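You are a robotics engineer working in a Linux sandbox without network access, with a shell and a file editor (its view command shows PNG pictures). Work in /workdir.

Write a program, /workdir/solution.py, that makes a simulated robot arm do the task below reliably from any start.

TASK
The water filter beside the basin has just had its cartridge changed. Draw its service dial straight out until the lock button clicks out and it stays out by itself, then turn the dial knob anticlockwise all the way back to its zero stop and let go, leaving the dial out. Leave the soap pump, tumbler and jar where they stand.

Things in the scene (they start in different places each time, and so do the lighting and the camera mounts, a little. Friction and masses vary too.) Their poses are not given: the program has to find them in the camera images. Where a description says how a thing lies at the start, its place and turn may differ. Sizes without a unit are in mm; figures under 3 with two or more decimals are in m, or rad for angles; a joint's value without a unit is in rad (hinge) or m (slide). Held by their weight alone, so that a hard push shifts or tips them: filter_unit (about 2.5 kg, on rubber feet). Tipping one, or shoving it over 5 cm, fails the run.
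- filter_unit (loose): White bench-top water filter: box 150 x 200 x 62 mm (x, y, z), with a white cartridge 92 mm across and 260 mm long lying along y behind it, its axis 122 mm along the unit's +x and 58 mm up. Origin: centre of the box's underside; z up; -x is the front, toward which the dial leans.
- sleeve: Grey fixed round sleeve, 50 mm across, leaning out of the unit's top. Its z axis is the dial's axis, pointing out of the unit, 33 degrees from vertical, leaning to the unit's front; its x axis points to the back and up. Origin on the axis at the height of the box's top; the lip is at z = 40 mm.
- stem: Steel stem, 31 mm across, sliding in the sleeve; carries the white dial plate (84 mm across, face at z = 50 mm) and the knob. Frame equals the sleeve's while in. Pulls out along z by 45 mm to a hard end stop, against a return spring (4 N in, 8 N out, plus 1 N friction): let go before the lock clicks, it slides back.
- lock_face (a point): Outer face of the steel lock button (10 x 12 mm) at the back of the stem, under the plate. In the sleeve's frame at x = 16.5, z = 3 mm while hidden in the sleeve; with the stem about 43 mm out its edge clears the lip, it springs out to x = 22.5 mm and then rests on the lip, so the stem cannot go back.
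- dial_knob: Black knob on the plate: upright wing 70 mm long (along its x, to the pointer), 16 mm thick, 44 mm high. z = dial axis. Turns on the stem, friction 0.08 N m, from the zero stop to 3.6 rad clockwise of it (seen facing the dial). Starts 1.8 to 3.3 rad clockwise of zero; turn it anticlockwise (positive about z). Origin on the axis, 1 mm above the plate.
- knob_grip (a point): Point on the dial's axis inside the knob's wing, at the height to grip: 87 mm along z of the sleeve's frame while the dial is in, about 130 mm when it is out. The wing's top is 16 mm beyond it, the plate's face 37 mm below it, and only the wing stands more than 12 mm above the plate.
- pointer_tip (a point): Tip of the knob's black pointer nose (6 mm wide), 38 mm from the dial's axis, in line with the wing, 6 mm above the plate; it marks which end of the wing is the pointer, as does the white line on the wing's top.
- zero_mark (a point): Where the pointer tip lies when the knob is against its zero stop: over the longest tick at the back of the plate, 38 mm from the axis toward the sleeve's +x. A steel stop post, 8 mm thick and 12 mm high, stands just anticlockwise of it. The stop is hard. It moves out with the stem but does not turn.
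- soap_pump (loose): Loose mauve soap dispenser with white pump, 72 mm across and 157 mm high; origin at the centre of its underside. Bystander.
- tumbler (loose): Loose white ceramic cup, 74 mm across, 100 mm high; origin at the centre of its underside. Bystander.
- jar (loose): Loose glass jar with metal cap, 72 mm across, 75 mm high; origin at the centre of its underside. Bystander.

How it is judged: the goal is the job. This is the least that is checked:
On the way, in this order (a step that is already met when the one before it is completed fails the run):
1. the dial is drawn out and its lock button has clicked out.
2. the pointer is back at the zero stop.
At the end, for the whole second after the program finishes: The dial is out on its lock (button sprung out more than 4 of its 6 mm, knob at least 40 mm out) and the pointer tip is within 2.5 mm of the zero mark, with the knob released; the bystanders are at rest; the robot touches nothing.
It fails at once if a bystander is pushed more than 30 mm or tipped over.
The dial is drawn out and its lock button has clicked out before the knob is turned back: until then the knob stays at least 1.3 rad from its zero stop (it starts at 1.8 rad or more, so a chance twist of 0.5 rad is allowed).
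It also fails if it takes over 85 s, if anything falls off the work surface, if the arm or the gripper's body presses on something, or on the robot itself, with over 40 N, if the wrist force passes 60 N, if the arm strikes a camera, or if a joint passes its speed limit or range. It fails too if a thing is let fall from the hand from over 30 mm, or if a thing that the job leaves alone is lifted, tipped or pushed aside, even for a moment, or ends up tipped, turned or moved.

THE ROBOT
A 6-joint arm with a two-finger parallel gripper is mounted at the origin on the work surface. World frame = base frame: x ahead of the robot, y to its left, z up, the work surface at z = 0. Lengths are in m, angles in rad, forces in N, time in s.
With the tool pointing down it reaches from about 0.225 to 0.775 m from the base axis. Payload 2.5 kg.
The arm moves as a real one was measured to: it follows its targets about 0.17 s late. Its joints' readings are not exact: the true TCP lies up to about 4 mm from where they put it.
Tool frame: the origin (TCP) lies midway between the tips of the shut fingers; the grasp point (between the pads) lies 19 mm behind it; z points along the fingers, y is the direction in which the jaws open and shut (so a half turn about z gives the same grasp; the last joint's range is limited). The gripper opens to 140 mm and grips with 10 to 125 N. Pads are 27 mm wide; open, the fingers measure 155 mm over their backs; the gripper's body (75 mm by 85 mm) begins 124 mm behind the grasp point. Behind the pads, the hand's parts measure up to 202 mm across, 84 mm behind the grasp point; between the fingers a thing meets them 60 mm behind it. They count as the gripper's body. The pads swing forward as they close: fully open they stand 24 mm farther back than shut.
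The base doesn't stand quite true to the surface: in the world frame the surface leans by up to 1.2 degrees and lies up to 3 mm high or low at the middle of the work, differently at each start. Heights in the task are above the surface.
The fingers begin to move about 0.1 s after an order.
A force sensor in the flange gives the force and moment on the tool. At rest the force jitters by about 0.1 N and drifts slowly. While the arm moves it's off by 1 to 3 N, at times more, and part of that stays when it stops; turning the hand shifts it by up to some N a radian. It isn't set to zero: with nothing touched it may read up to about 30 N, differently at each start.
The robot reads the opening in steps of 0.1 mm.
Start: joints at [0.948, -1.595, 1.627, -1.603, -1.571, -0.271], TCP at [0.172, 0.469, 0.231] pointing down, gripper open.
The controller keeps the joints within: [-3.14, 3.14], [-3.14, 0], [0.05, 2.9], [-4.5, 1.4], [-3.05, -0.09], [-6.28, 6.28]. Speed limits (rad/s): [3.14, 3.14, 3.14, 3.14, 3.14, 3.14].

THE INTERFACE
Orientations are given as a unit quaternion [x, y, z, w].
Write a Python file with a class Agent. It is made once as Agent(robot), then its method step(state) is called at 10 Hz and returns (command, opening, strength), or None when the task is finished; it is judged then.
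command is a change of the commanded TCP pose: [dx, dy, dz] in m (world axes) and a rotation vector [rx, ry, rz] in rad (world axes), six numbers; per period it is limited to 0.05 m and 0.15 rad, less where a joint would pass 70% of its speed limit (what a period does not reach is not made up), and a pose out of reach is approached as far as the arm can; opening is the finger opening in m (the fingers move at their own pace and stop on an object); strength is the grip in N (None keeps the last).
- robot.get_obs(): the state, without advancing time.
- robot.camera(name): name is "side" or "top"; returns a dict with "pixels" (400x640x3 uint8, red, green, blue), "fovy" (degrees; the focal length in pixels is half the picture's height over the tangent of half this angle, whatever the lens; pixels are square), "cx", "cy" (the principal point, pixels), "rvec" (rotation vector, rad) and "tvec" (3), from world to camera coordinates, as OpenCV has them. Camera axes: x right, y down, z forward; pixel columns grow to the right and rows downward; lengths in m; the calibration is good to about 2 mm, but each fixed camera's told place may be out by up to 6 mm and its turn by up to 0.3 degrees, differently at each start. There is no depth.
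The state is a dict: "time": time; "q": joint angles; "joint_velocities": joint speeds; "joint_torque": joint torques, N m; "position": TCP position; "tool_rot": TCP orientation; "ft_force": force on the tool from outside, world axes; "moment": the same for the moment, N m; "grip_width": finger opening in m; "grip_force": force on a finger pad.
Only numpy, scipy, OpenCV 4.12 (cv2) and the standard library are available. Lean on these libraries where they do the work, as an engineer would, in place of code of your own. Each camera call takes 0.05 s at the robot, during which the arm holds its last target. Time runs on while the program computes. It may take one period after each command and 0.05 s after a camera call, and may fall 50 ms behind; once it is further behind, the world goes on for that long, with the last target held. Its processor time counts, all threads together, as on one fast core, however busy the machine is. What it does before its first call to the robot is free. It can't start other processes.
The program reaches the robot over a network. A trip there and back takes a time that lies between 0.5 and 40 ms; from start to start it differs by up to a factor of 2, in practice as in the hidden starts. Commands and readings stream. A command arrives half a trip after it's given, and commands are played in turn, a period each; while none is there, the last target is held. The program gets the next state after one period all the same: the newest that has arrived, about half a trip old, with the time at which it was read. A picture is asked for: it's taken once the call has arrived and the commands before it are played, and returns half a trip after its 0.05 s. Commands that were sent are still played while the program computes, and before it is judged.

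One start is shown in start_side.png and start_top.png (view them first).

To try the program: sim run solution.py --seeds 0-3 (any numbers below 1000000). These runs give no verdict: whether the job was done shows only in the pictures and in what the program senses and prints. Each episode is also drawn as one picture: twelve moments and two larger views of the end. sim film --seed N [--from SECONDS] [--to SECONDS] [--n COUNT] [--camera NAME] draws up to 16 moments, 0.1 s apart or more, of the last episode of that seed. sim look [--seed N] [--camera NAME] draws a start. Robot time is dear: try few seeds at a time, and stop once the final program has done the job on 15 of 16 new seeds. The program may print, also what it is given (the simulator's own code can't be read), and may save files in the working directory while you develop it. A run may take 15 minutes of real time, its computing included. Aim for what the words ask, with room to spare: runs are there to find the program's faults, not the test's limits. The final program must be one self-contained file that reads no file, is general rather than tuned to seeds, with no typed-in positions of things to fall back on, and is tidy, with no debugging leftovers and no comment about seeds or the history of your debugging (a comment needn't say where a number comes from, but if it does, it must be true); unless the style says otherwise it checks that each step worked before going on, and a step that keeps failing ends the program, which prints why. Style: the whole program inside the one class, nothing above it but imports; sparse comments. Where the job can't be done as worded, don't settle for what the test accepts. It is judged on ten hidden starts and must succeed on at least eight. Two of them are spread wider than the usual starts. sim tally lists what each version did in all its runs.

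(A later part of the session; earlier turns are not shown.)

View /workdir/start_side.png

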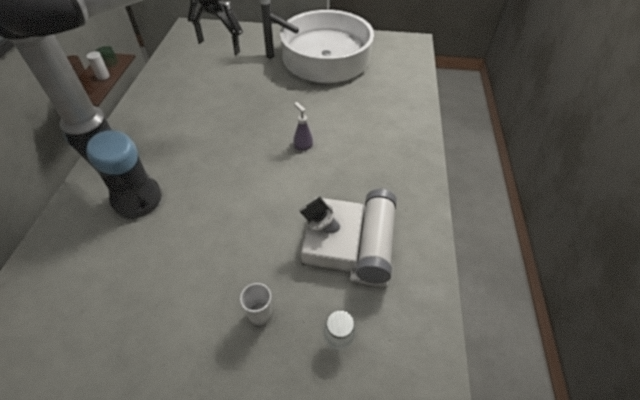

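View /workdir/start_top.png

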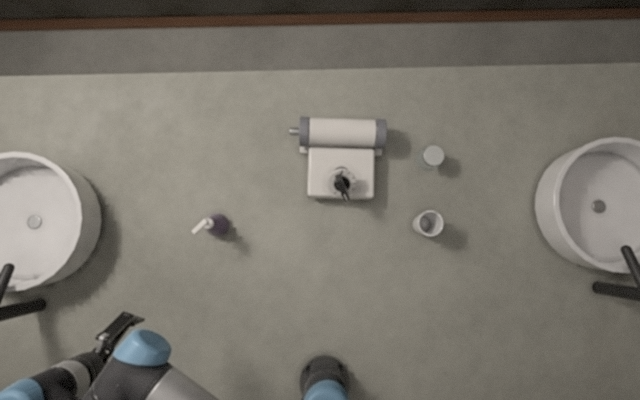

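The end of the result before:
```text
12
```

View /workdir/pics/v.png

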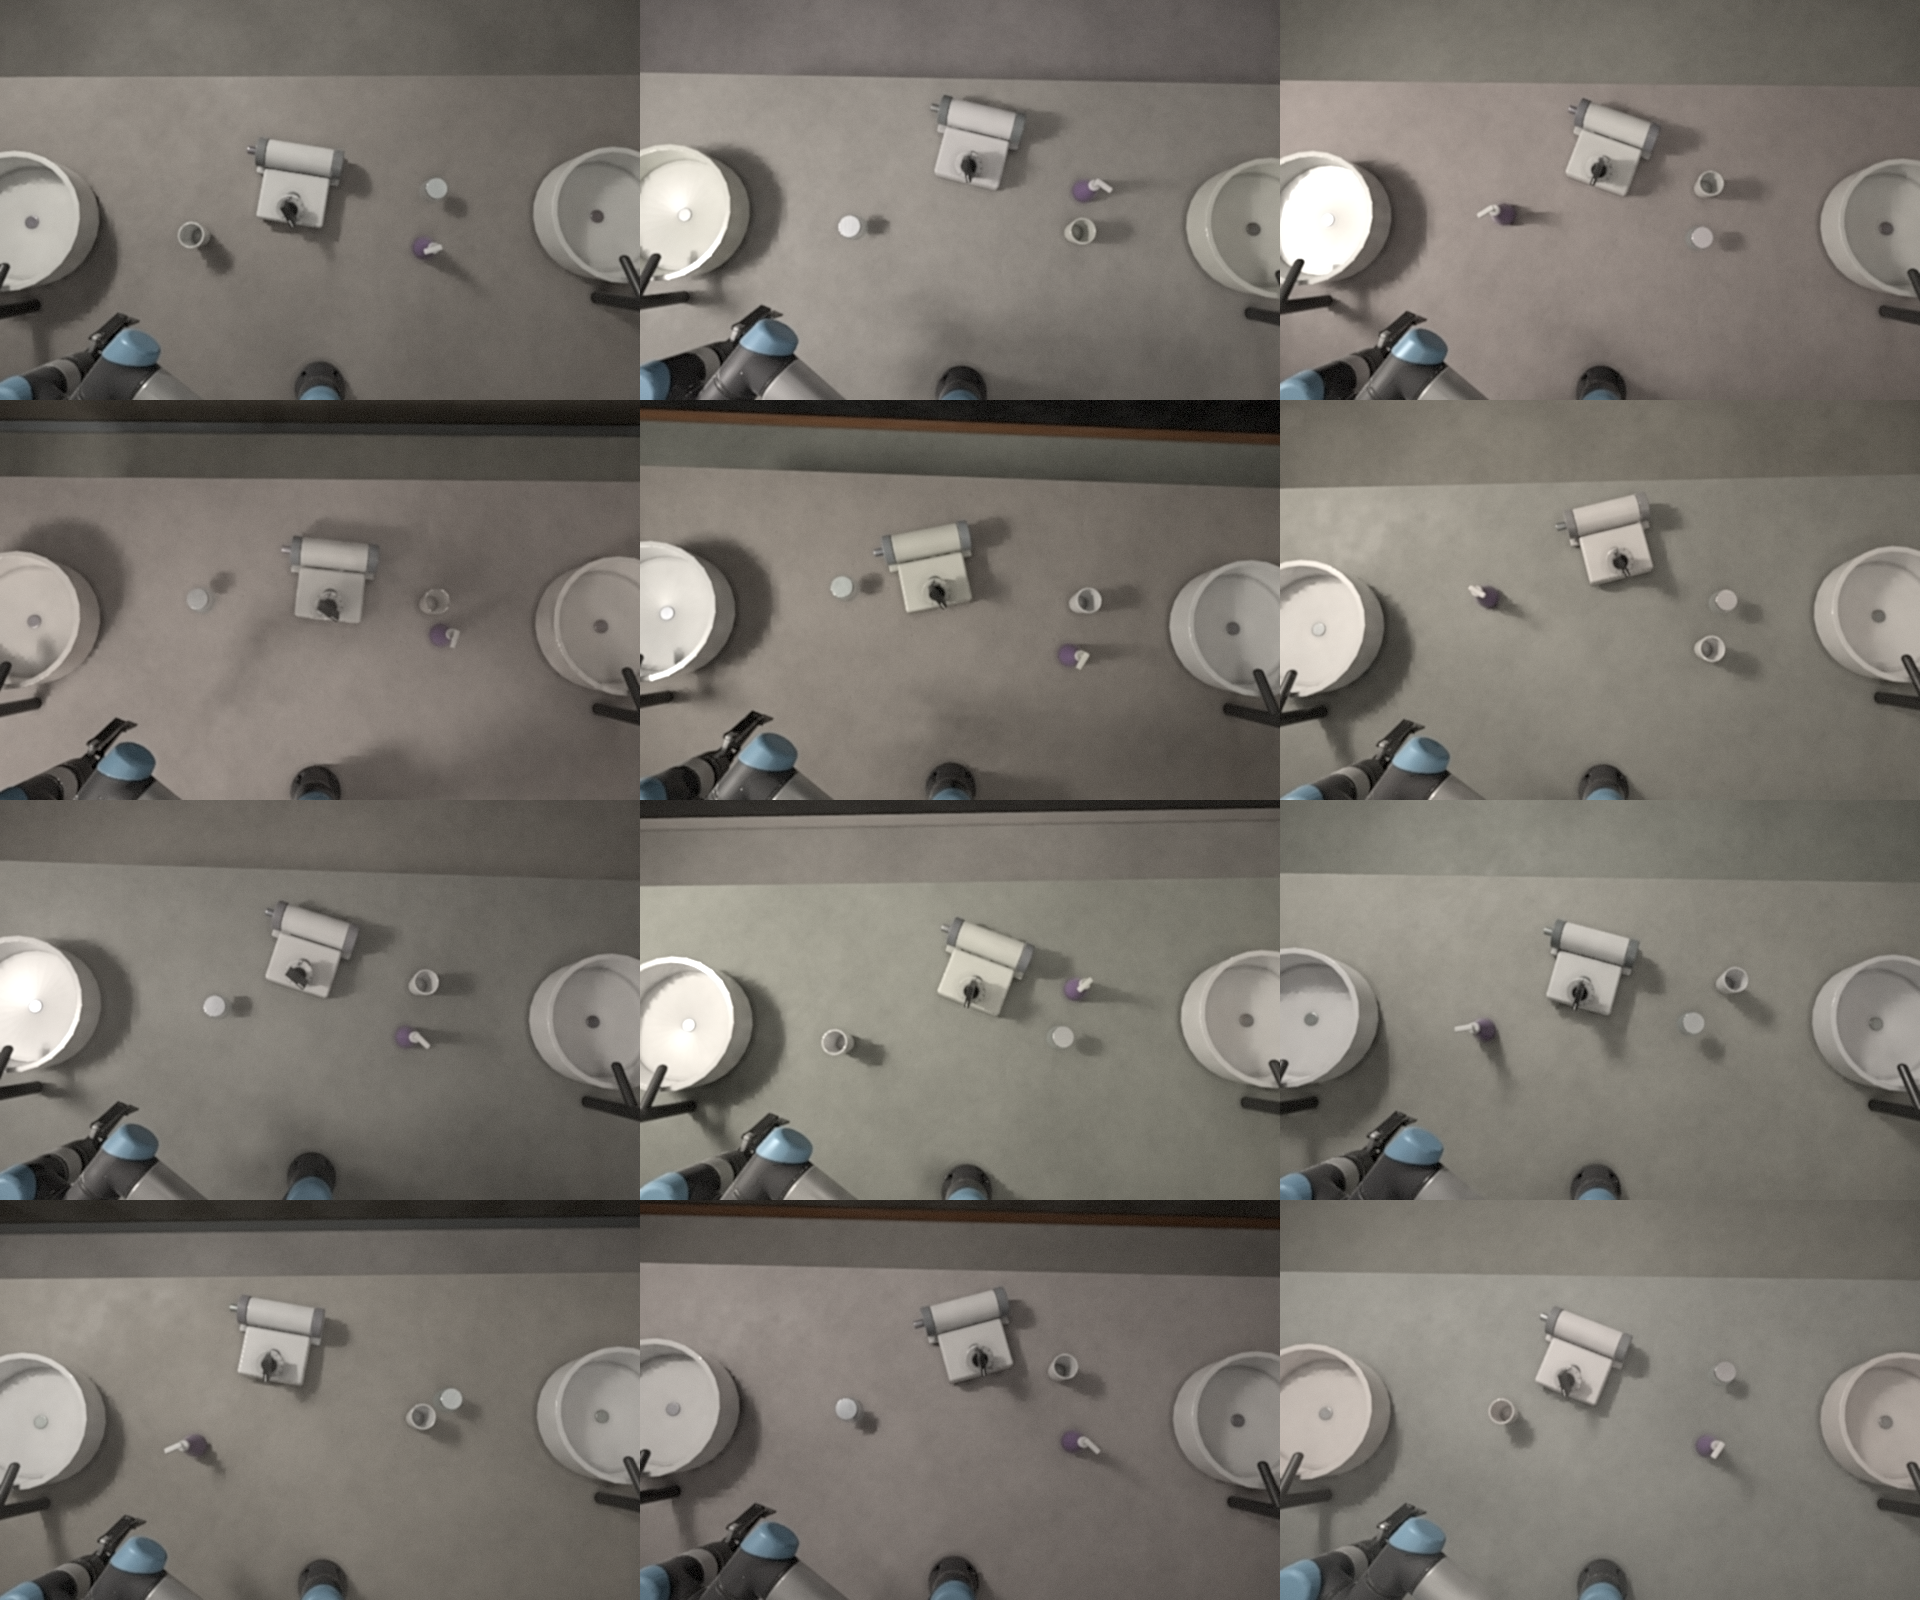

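```bash
cd /workdir; cat > vis.py <<'E'
import itertools
import cv2
import numpy as np
from scipy import ndimage, optimize
from scipy.spatial.transform import Rotation


class V:
    LEAN = np.radians(33)
    SLEEVE = np.array([-0.005, 0.0, 0.062])
    HUB = 0.022
    GRIP_Z = 0.087

    def view(self, shots):
        c = shots[0]
        grey = np.mean([s["pixels"] for s in shots], axis=(0, 3)).astype(np.float32)
        f = grey.shape[0] / 2 / np.tan(np.radians(c["fovy"]) / 2)
        K = np.array([[f, 0, c["cx"]], [0, f, c["cy"]], [0, 0, 1]])
        R = Rotation.from_rotvec(np.array(c["rvec"])).as_matrix()
        smooth = cv2.GaussianBlur(grey, (0, 0), 0.8) / np.median(grey)
        slope = np.array(np.gradient(smooth))[::-1]
        slope /= np.sqrt(np.hypot(*slope) + 0.02)
        return {"grey": grey, "slope": slope, "P": K @ np.c_[R, c["tvec"]], "eye": -R.T @ c["tvec"]}

    @staticmethod
    def project(view, points):
        h = points @ view["P"][:, :3].T + view["P"][:, 3]
        return h[..., :2] / h[..., 2:]

    @staticmethod
    def about_z(a):
        return Rotation.from_rotvec([0, 0, a]).as_matrix()

    def sleeve_axes(self, yaw):
        return self.about_z(yaw) @ Rotation.from_rotvec([0, -self.LEAN, 0]).as_matrix()

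    @staticmethod
    def rim(polygon, n):
        """Points along a polygon's sides, and inward normals scaled by the length each stands for."""
        side = np.roll(polygon, -1, 0) - polygon
        inward = side[:, ::-1] * [-1, 1]
        inward *= -np.sign(np.sum(inward * polygon))
        t = (np.arange(n)[:, None, None] + 0.5) / n
        return (polygon + t * side).reshape(-1, 2), np.tile(inward / n, (n, 1))

    @staticmethod
    def contrast(view, points, normals):
        g = [ndimage.map_coordinates(s, points.T[::-1], order=1) for s in view["slope"]]
        return np.sum(np.transpose(g) * normals)

    def body_outlines(self, view, x, y, yaw):
        R, p = self.about_z(yaw), np.array([x, y, 0])
        top = np.array([[.073, .098, .061], [-.073, .098, .061], [-.073, -.098, .061], [.073, -.098, .061]])
        eye = (view["eye"] - p) @ R
        a = np.arctan2(eye[2] - 0.058, eye[0] - 0.122) + np.linspace(-1.4, 1.4, 7)
        arc = np.c_[0.122 + 0.046 * np.cos(a), np.full(7, 0.1), 0.058 + 0.046 * np.sin(a)]
        barrel = np.r_[arc, arc[::-1] * [1, -1, 1]]
        return [self.project(view, s @ R.T + p) for s in (top, barrel)]

    def body_score(self, view, pose):
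        return sum(self.contrast(view, *self.rim(o, 40)) for o in self.body_outlines(view, *pose))

    def knob_outlines(self, view, grip, yaw, angle):
        R = self.sleeve_axes(yaw) @ self.about_z(-angle)
        wing = np.array(list(itertools.product((-.035, .035), (-.008, .008), (-.028, .016))))
        hub = np.array([[self.HUB * np.cos(a), self.HUB * np.sin(a), z] for a in np.arange(16) * np.pi / 8 for z in (-.036, -.028)])
        return [cv2.convexHull(self.project(view, s @ R.T + grip).astype(np.float32))[:, 0] for s in (wing, hub)]

    def knob_score(self, view, grip, yaw, angle, shift):
        wing, hub = self.knob_outlines(view, grip, yaw, angle)
        score = 0
        for own, other, n in ((wing, hub, 14), (hub, wing, 2)):
            points, normals = self.rim(own, n)
            depth = np.array([cv2.pointPolygonTest(other, p, True) for p in points])
            score -= self.contrast(view, points + shift, normals * np.clip(0.5 - depth, 0, 1)[:, None])
        return score

    @staticmethod
    def climb(score, start, steps):
        simplex = np.r_[[np.zeros(len(steps))], np.eye(len(steps))]
        r = optimize.minimize(lambda u: -score(start + u * steps), simplex[0], method="Nelder-Mead",
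                              options={"initial_simplex": simplex, "xatol": 0.03, "fatol": 0.05, "maxfev": 250})
        return start + r.x * steps, -r.fun

    def candidates(self, view):
        cell, half = 0.006, 36
        xs, ys = np.meshgrid(np.arange(0.05, 1.1, cell), np.arange(-0.75, 0.75, cell), indexing="ij")
        uv = self.project(view, np.dstack([xs, ys, np.full_like(xs, 0.075)])).astype(np.float32)
        plan = np.log(cv2.remap(cv2.GaussianBlur(view["grey"], (0, 0), 1), uv, None, cv2.INTER_LINEAR, borderMode=cv2.BORDER_REPLICATE) + 20)
        band = lambda im: cv2.GaussianBlur(im, (0, 0), 1) - cv2.GaussianBlur(im, (0, 0), 5)
        plan = band(plan)
        u, v = np.mgrid[-half:half + 1, -half:half + 1] * cell
        found = []
        for yaw in np.radians(np.arange(-90, 91, 6)):
            x, y = u * np.cos(yaw) + v * np.sin(yaw) + 0.045, v * np.cos(yaw) - u * np.sin(yaw)
            t = ((x > -0.075) & (x < 0.165) & (abs(y) < 0.1)).astype(np.float32)
            t[np.hypot(x + 0.04, y) < 0.025] = -1.5
            _, best, _, (j, i) = cv2.minMaxLoc(cv2.matchTemplate(plan, band(t), cv2.TM_CCOEFF_NORMED))
            found.append((best, xs[i + half, 0] - 0.045 * np.cos(yaw), ys[0, j + half] - 0.045 * np.sin(yaw), yaw))
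        return np.array(sorted(found, reverse=True))

    def locate(self, top, side):
        c = self.candidates(top)
        steps = np.array([0.005, 0.005, 0.04])
        pt, st = max((self.climb(lambda p: self.body_score(top, p), k[1:], steps) for k in c[:3]), key=lambda r: r[1])
        grid = [pt + [dx, dy, 0] for dx in np.arange(-.016, .017, .004) for dy in np.arange(-.024, .025, .004)]
        ps, ss = self.climb(lambda p: self.body_score(side, p), max(grid, key=lambda p: self.body_score(side, p)), steps / 2)
        yaw = (pt[2] + ps[2]) / 2
        views = (top, side)
        grips = [np.r_[p[:2], 0] + self.about_z(yaw) @ self.SLEEVE + self.sleeve_axes(yaw)[:, 2] * self.GRIP_Z for p in (pt, ps)]
        def score(k):
            return sum(self.knob_score(v, g, yaw, k[0], s) for v, g, s in zip(views, grips, k[1:].reshape(2, 2)))
        starts = sorted((np.array([a, 0, 0, 0, 0]) for a in np.arange(1.5, 3.7, 0.1)), key=score)
        k, sk = max((self.climb(score, s, np.array([.1, 1, 1, 1, 1])) for s in starts[-2:]), key=lambda r: r[1])
        each=[self.climb(lambda k:self.knob_score(v,g,yaw,k[0],k[1:]),np.r_[k[0],s],np.array([.1,1,1]))[0][0] for v,g,s in zip(views,grips,k[1:].reshape(2,2))]
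        return dict(c=c[0], pt=pt, ps=ps, st=st, ss=ss, yaw=yaw, grips=grips, k=k, sk=sk, each=each)
E
cat > tv.py <<'E'
import pickle,glob,cv2,numpy as np,time
from vis import V
np.set_printoptions(precision=3,suppress=True,linewidth=200)
v=V();tiles=[]
for i,f in enumerate(sorted(glob.glob('data/c_*.pkl'))):
    d=pickle.load(open(f,'rb'));t=time.process_time()
    top,side=v.view(d['top']),v.view(d['side'])
    r=v.locate(top,side)
    print(i,'%.1fs'%(time.process_time()-t),'c %.2f'%r['c'][0],r['pt'],r['ps']-r['pt'],'%.0f %.0f %.0f'%(r['st'],r['ss'],r['sk']),r['k'],np.array(r['each']))
    for w,p,g,s in zip((top,side),(r['pt'],r['ps']),r['grips'],r['k'][1:].reshape(2,2)):
        o=v.body_outlines(w,*p)+[q+s for q in v.knob_outlines(w,g,r['yaw'],r['k'][0])]
        c=np.vstack(o[:2]);c=((c.min(0)+c.max(0))/2).astype(int)-60
        im=cv2.cvtColor(cv2.resize(((w['grey'][c[1]:c[1]+120,c[0]:c[0]+120]/255)**.7*255).astype(np.uint8),None,fx=4,fy=4,interpolation=cv2.INTER_CUBIC),cv2.COLOR_GRAY2BGR)
        for q in o: cv2.polylines(im,[(((q-c+.5)*4-.5)*16).astype(np.int32)],True,(0,0,255),1,cv2.LINE_AA,4)
        tiles.append(im)
for j in (0,1):
    T=tiles[16*j:16*j+16]
    cv2.imwrite('pics/v%d.png'%j,np.vstack([np.hstack(T[i:i+4]) for i in range(0,16,4)]))
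E
python3 tv.py
```

View /workdir/pics/v0.png

```text
0 1.2s c 0.70 [ 0.576 -0.11   0.052] [ 0.006 -0.002  0.006] 85 88 67 [ 2.822  1.316  2.023 -3.57   0.94 ] [2.822 2.819]
1 1.1s c 0.65 [0.651 0.23  0.355] [ 0.006 -0.019 -0.03 ] 101 82 54 [ 2.079  0.406  0.657 -0.328  0.038] [2.161 1.995]
2 1.0s c 0.65 [ 0.55  -0.141 -0.336] [ 0.003 -0.002  0.01 ] 96 113 64 [ 2.868  0.599  1.602 -2.261 -0.024] [2.842 2.954]
3 1.1s c 0.73 [ 0.71  -0.016 -0.399] [-0.001 -0.005  0.003] 91 106 65 [ 2.646  1.217 -0.536 -1.963 -0.485] [2.682 2.41 ]
4 1.3s c 0.74 [ 0.563  0.075 -0.19 ] [ 0.004  0.    -0.004] 108 96 59 [ 2.612  1.079  2.125 -3.212  0.262] [2.651 2.462]
5 1.1s c 0.71 [ 0.69  -0.014 -0.225] [0.005 0.002 0.002] 93 87 60 [ 2.788  1.151  0.564 -2.597  0.289] [2.8   2.585]
6 1.3s c 0.72 [ 0.684  0.005 -0.344] [ 0.008 -0.004 -0.004] 90 92 59 [ 3.231  0.323 -0.138 -1.71  -0.291] [3.189 3.26 ]
7 1.2s c 0.76 [ 0.585 -0.039 -0.099] [ 0.008  0.005 -0.021] 83 83 63 [ 2.108  0.557  0.761 -2.362 -0.546] [2.14  1.966]
8 1.1s c 0.71 [0.614 0.063 0.22 ] [ 0.001 -0.007 -0.025] 94 62 66 [ 2.738  1.285  0.848 -1.342  0.89 ] [2.75  2.673]
9 0.9s c 0.72 [ 0.718 -0.053  0.212] [-0.01  -0.003 -0.03 ] 97 89 61 [2.86  1.339 0.667 0.059 0.932] [2.847 2.909]
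10 1.2s c 0.71 [ 0.647  0.043 -0.291] [ 0.002  0.007 -0.002] 101 96 61 [ 1.984  0.517  0.218 -1.893 -0.68 ] [2.025 1.811]
11 1.1s c 0.76 [ 0.616 -0.033 -0.383] [ 0.012 -0.002  0.004] 93 101 59 [ 3.077  0.313  1.092 -2.526 -0.635] [3.071 3.094]
12 1.0s c 0.73 [ 0.617  0.045 -0.268] [-0.005 -0.     0.007] 96 94 57 [ 3.221 -0.271  2.526 -2.941 -0.308] [3.194 3.26 ]
13 1.1s c 0.69 [ 0.701  0.146 -0.206] [-0.003 -0.005 -0.008] 96 81 59 [ 3.086  0.464  1.687 -2.353 -0.36 ] [3.086 3.086]
14 1.3s c 0.70 [ 0.694 -0.046  0.286] [-0.001 -0.01  -0.019] 100 88 60 [ 3.176  1.1    1.697 -0.028  0.455] [3.163 3.268]
15 1.1s c 0.67 [ 0.64   0.1   -0.376] [ 0.003 -0.007 -0.004] 92 99 57 [ 2.683  0.492  1.943 -2.884 -0.263] [2.697 2.399]
```

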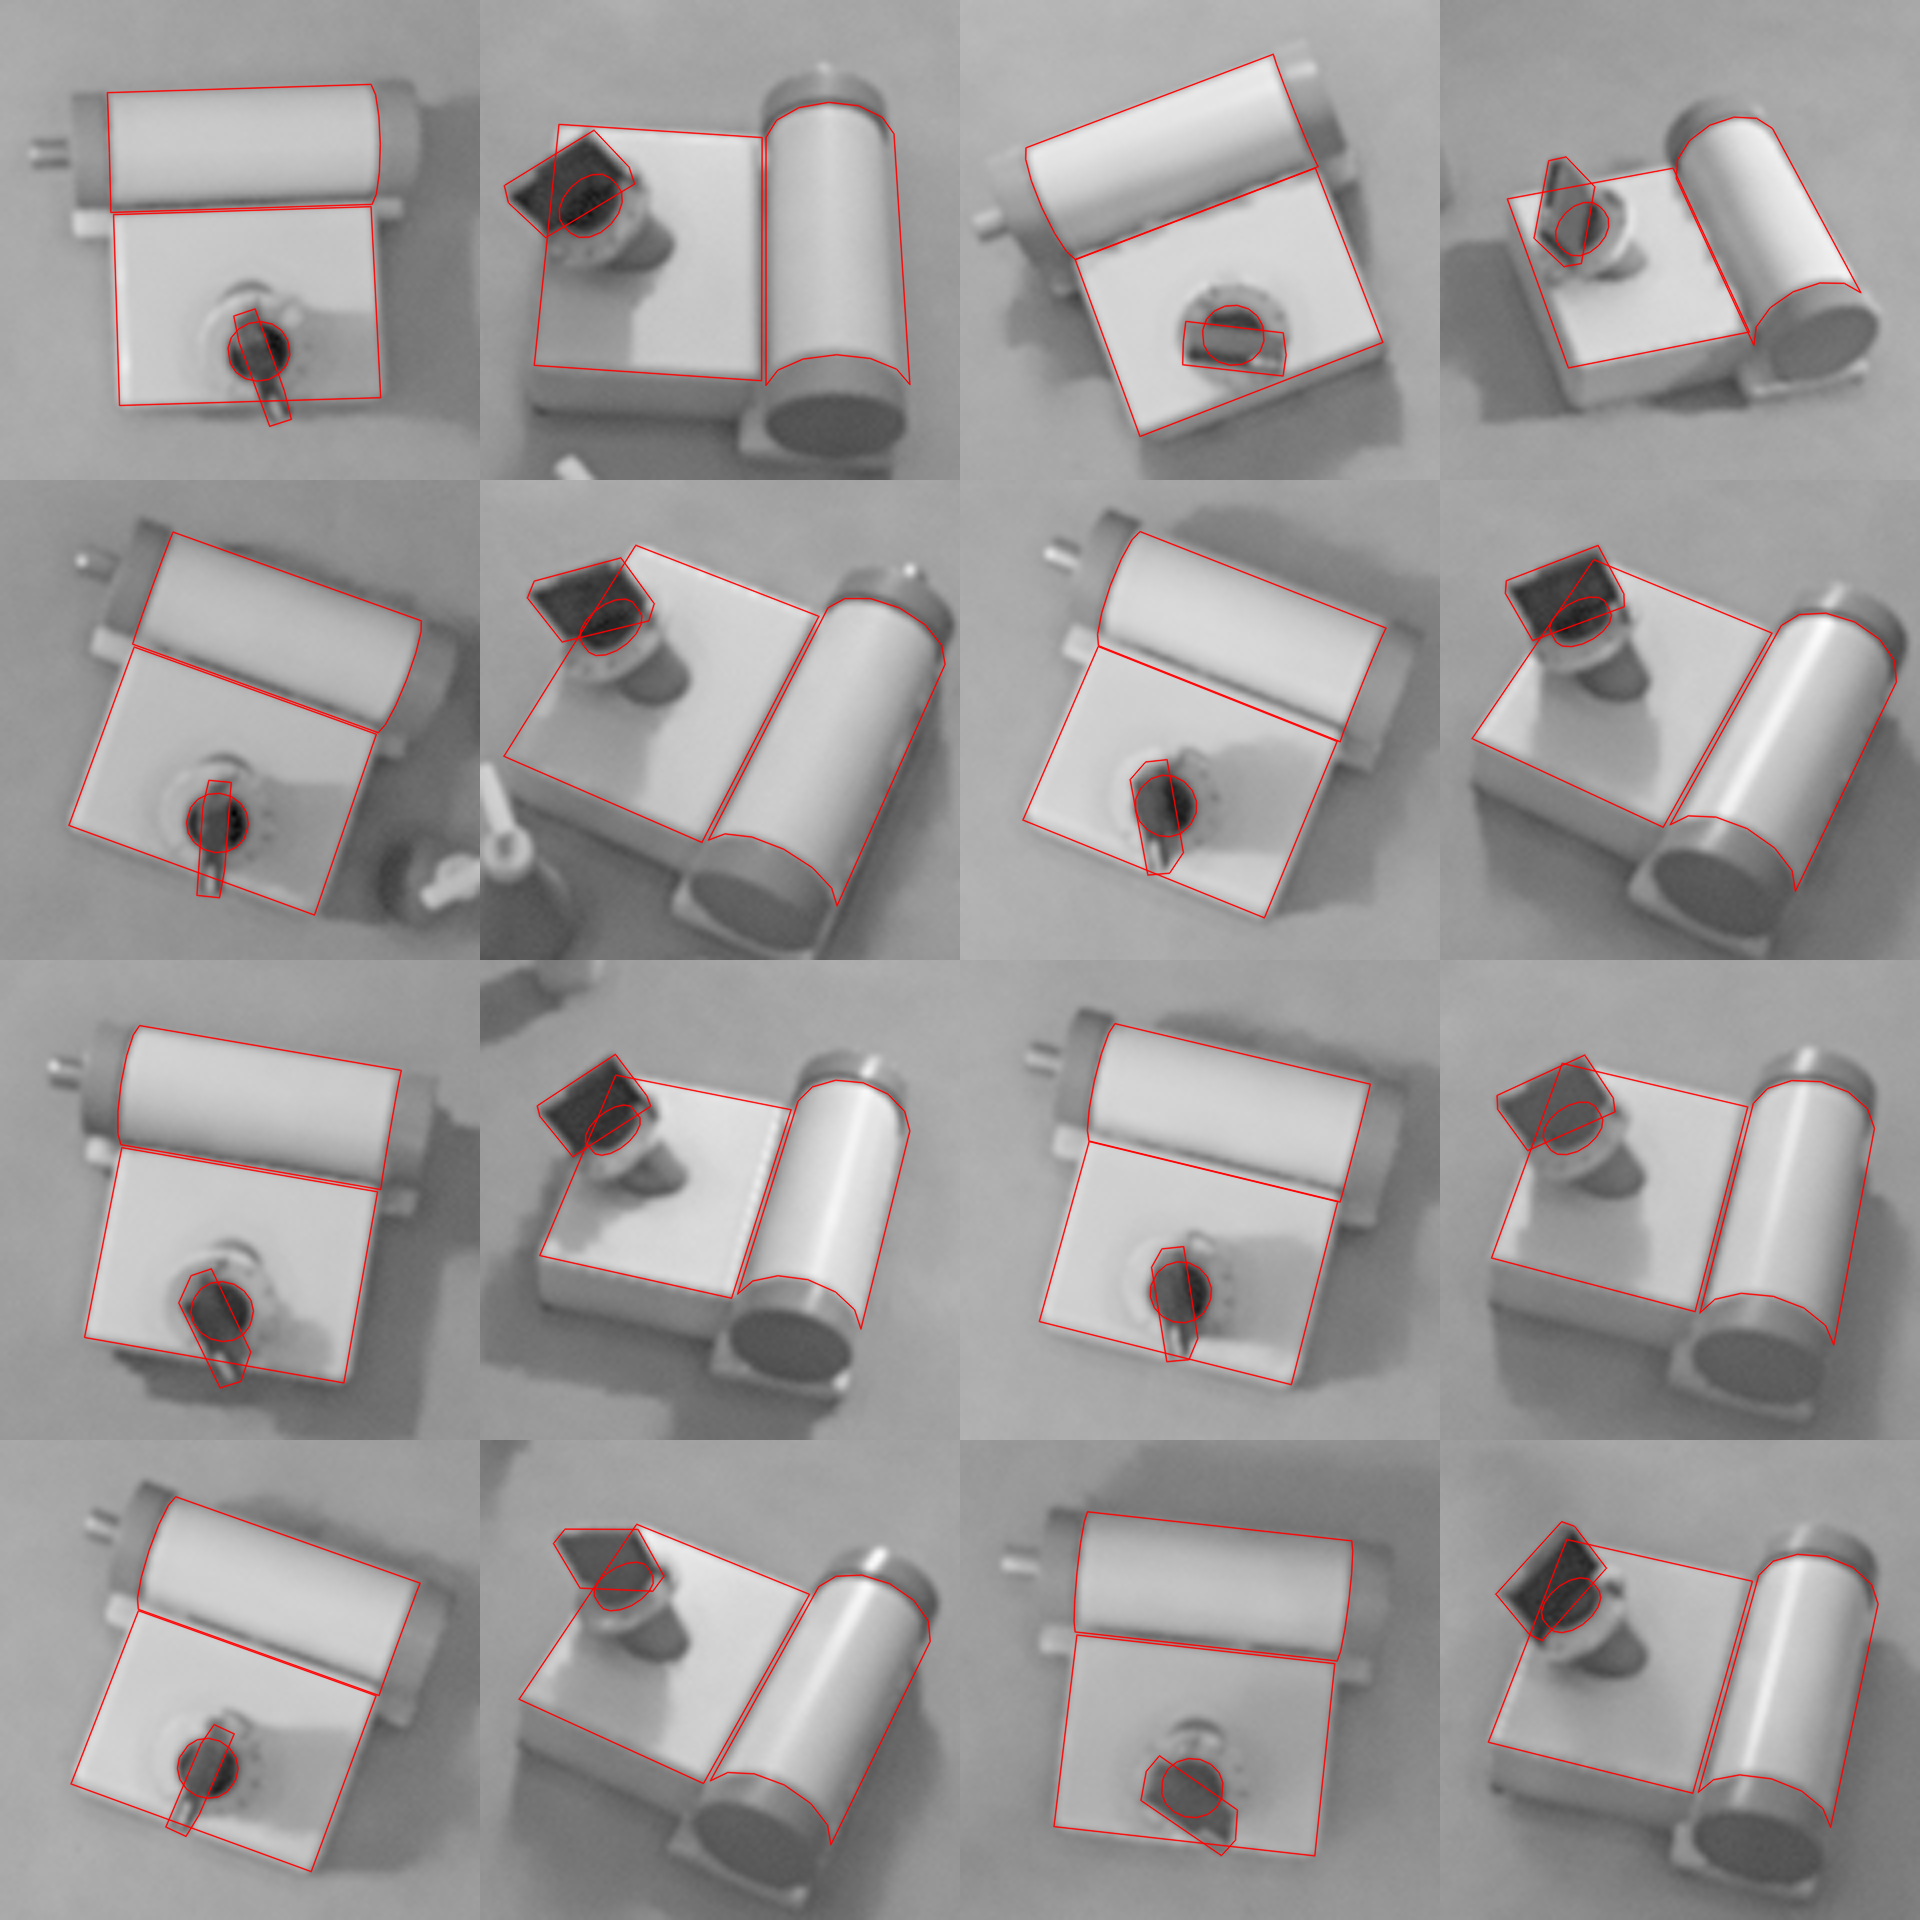

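```bash
cd /workdir; python3 - <<'E'
s=open('vis.py').read()
s=s.replace('''        return sum(self.contrast(view, *self.rim(o, 40)) for o in self.body_outlines(view, *pose))''','''        score = 0
        for outline, seam in zip(self.body_outlines(view, *pose), (3, 6)):
            points, normals = self.rim(outline, 40)
            normals[seam::len(outline)] = 0
            score += self.contrast(view, points, normals)
        return score''').replace('-0.005, 0.0, 0.062','-0.010, 0.0, 0.062').replace('HUB = 0.022','HUB = 0.021').replace('(pt[2] + ps[2]) / 2','.7*pt[2]+.3*ps[2]').replace('.073','.074').replace('.098','.099').replace('1.4, 1.4','1.5, 1.5')
open('vis.py','w').write(s)
E
python3 tv.py
```

View /workdir/pics/v1.png

```text
0 1.3s c 0.70 [ 0.575 -0.11   0.052] [-0.001 -0.002  0.004] 88 65 66 [ 2.815  1.122 -0.102  1.919  1.257] [2.819 2.684]
1 1.1s c 0.65 [0.65  0.23  0.354] [ 0.007 -0.018 -0.036] 102 81 53 [ 2.088 -0.299 -1.27   1.168 -0.128] [2.166 2.004]
2 1.1s c 0.65 [ 0.55  -0.14  -0.334] [ 0.004 -0.002  0.   ] 99 84 63 [ 2.868  1.293 -0.318 -0.649  0.885] [2.84  2.943]
3 1.1s c 0.73 [ 0.71  -0.017 -0.397] [-0.001 -0.003 -0.012] 97 81 65 [ 2.653  1.857 -1.916 -0.573  0.56 ] [2.669 2.405]
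4 0.9s c 0.74 [ 0.561  0.075 -0.187] [0.002 0.    0.002] 113 90 59 [ 2.617  1.338 -0.28  -0.527  0.673] [2.659 2.423]
5 1.2s c 0.71 [ 0.69  -0.014 -0.224] [ 0.003  0.004 -0.014] 97 65 59 [ 2.783  1.687 -1.151 -0.349  1.324] [2.798 2.514]
6 1.1s c 0.72 [ 0.684  0.004 -0.341] [ 0.008 -0.003 -0.015] 93 71 58 [ 3.223  0.785 -1.822 -0.048  0.55 ] [3.203 3.253]
7 1.3s c 0.76 [ 0.583 -0.039 -0.1  ] [ 0.008  0.005 -0.025] 84 68 62 [ 2.123  0.814 -1.506 -0.077 -0.022] [2.143 1.931]
8 0.9s c 0.71 [0.613 0.063 0.222] [-0.    -0.008 -0.02 ] 97 58 66 [ 2.724  0.854 -0.999  0.949  0.461] [2.745 2.679]
9 1.1s c 0.72 [ 0.717 -0.053  0.214] [-0.01  -0.003 -0.026] 101 89 60 [ 2.882  0.722 -1.292  2.111  0.485] [2.875 2.917]
10 1.1s c 0.71 [ 0.646  0.043 -0.29 ] [ 0.003  0.008 -0.015] 105 75 61 [ 1.98   1.184 -1.893 -0.37   0.101] [2.022 1.81 ]
11 1.1s c 0.76 [ 0.615 -0.033 -0.38 ] [ 0.013 -0.002 -0.002] 96 77 58 [ 3.079  0.853 -0.558 -1.173  0.024] [3.075 3.092]
12 1.0s c 0.73 [ 0.616  0.045 -0.267] [-0.005 -0.     0.011] 100 84 56 [ 3.219  0.289  0.339 -0.66   0.36 ] [3.18  3.254]
13 1.3s c 0.69 [ 0.7    0.146 -0.203] [-0.008 -0.004 -0.003] 100 62 58 [ 3.097  0.726 -0.376  0.845  0.189] [3.097 3.075]
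14 1.0s c 0.70 [ 0.693 -0.046  0.29 ] [-0.    -0.009 -0.03 ] 105 86 59 [ 3.186  0.375 -0.273  1.728  0.277] [3.171 3.266]
15 1.1s c 0.67 [ 0.638  0.1   -0.373] [ 0.003 -0.006 -0.01 ] 95 85 57 [ 2.678  1.233 -0.176 -0.894  0.523] [2.691 2.394]
```

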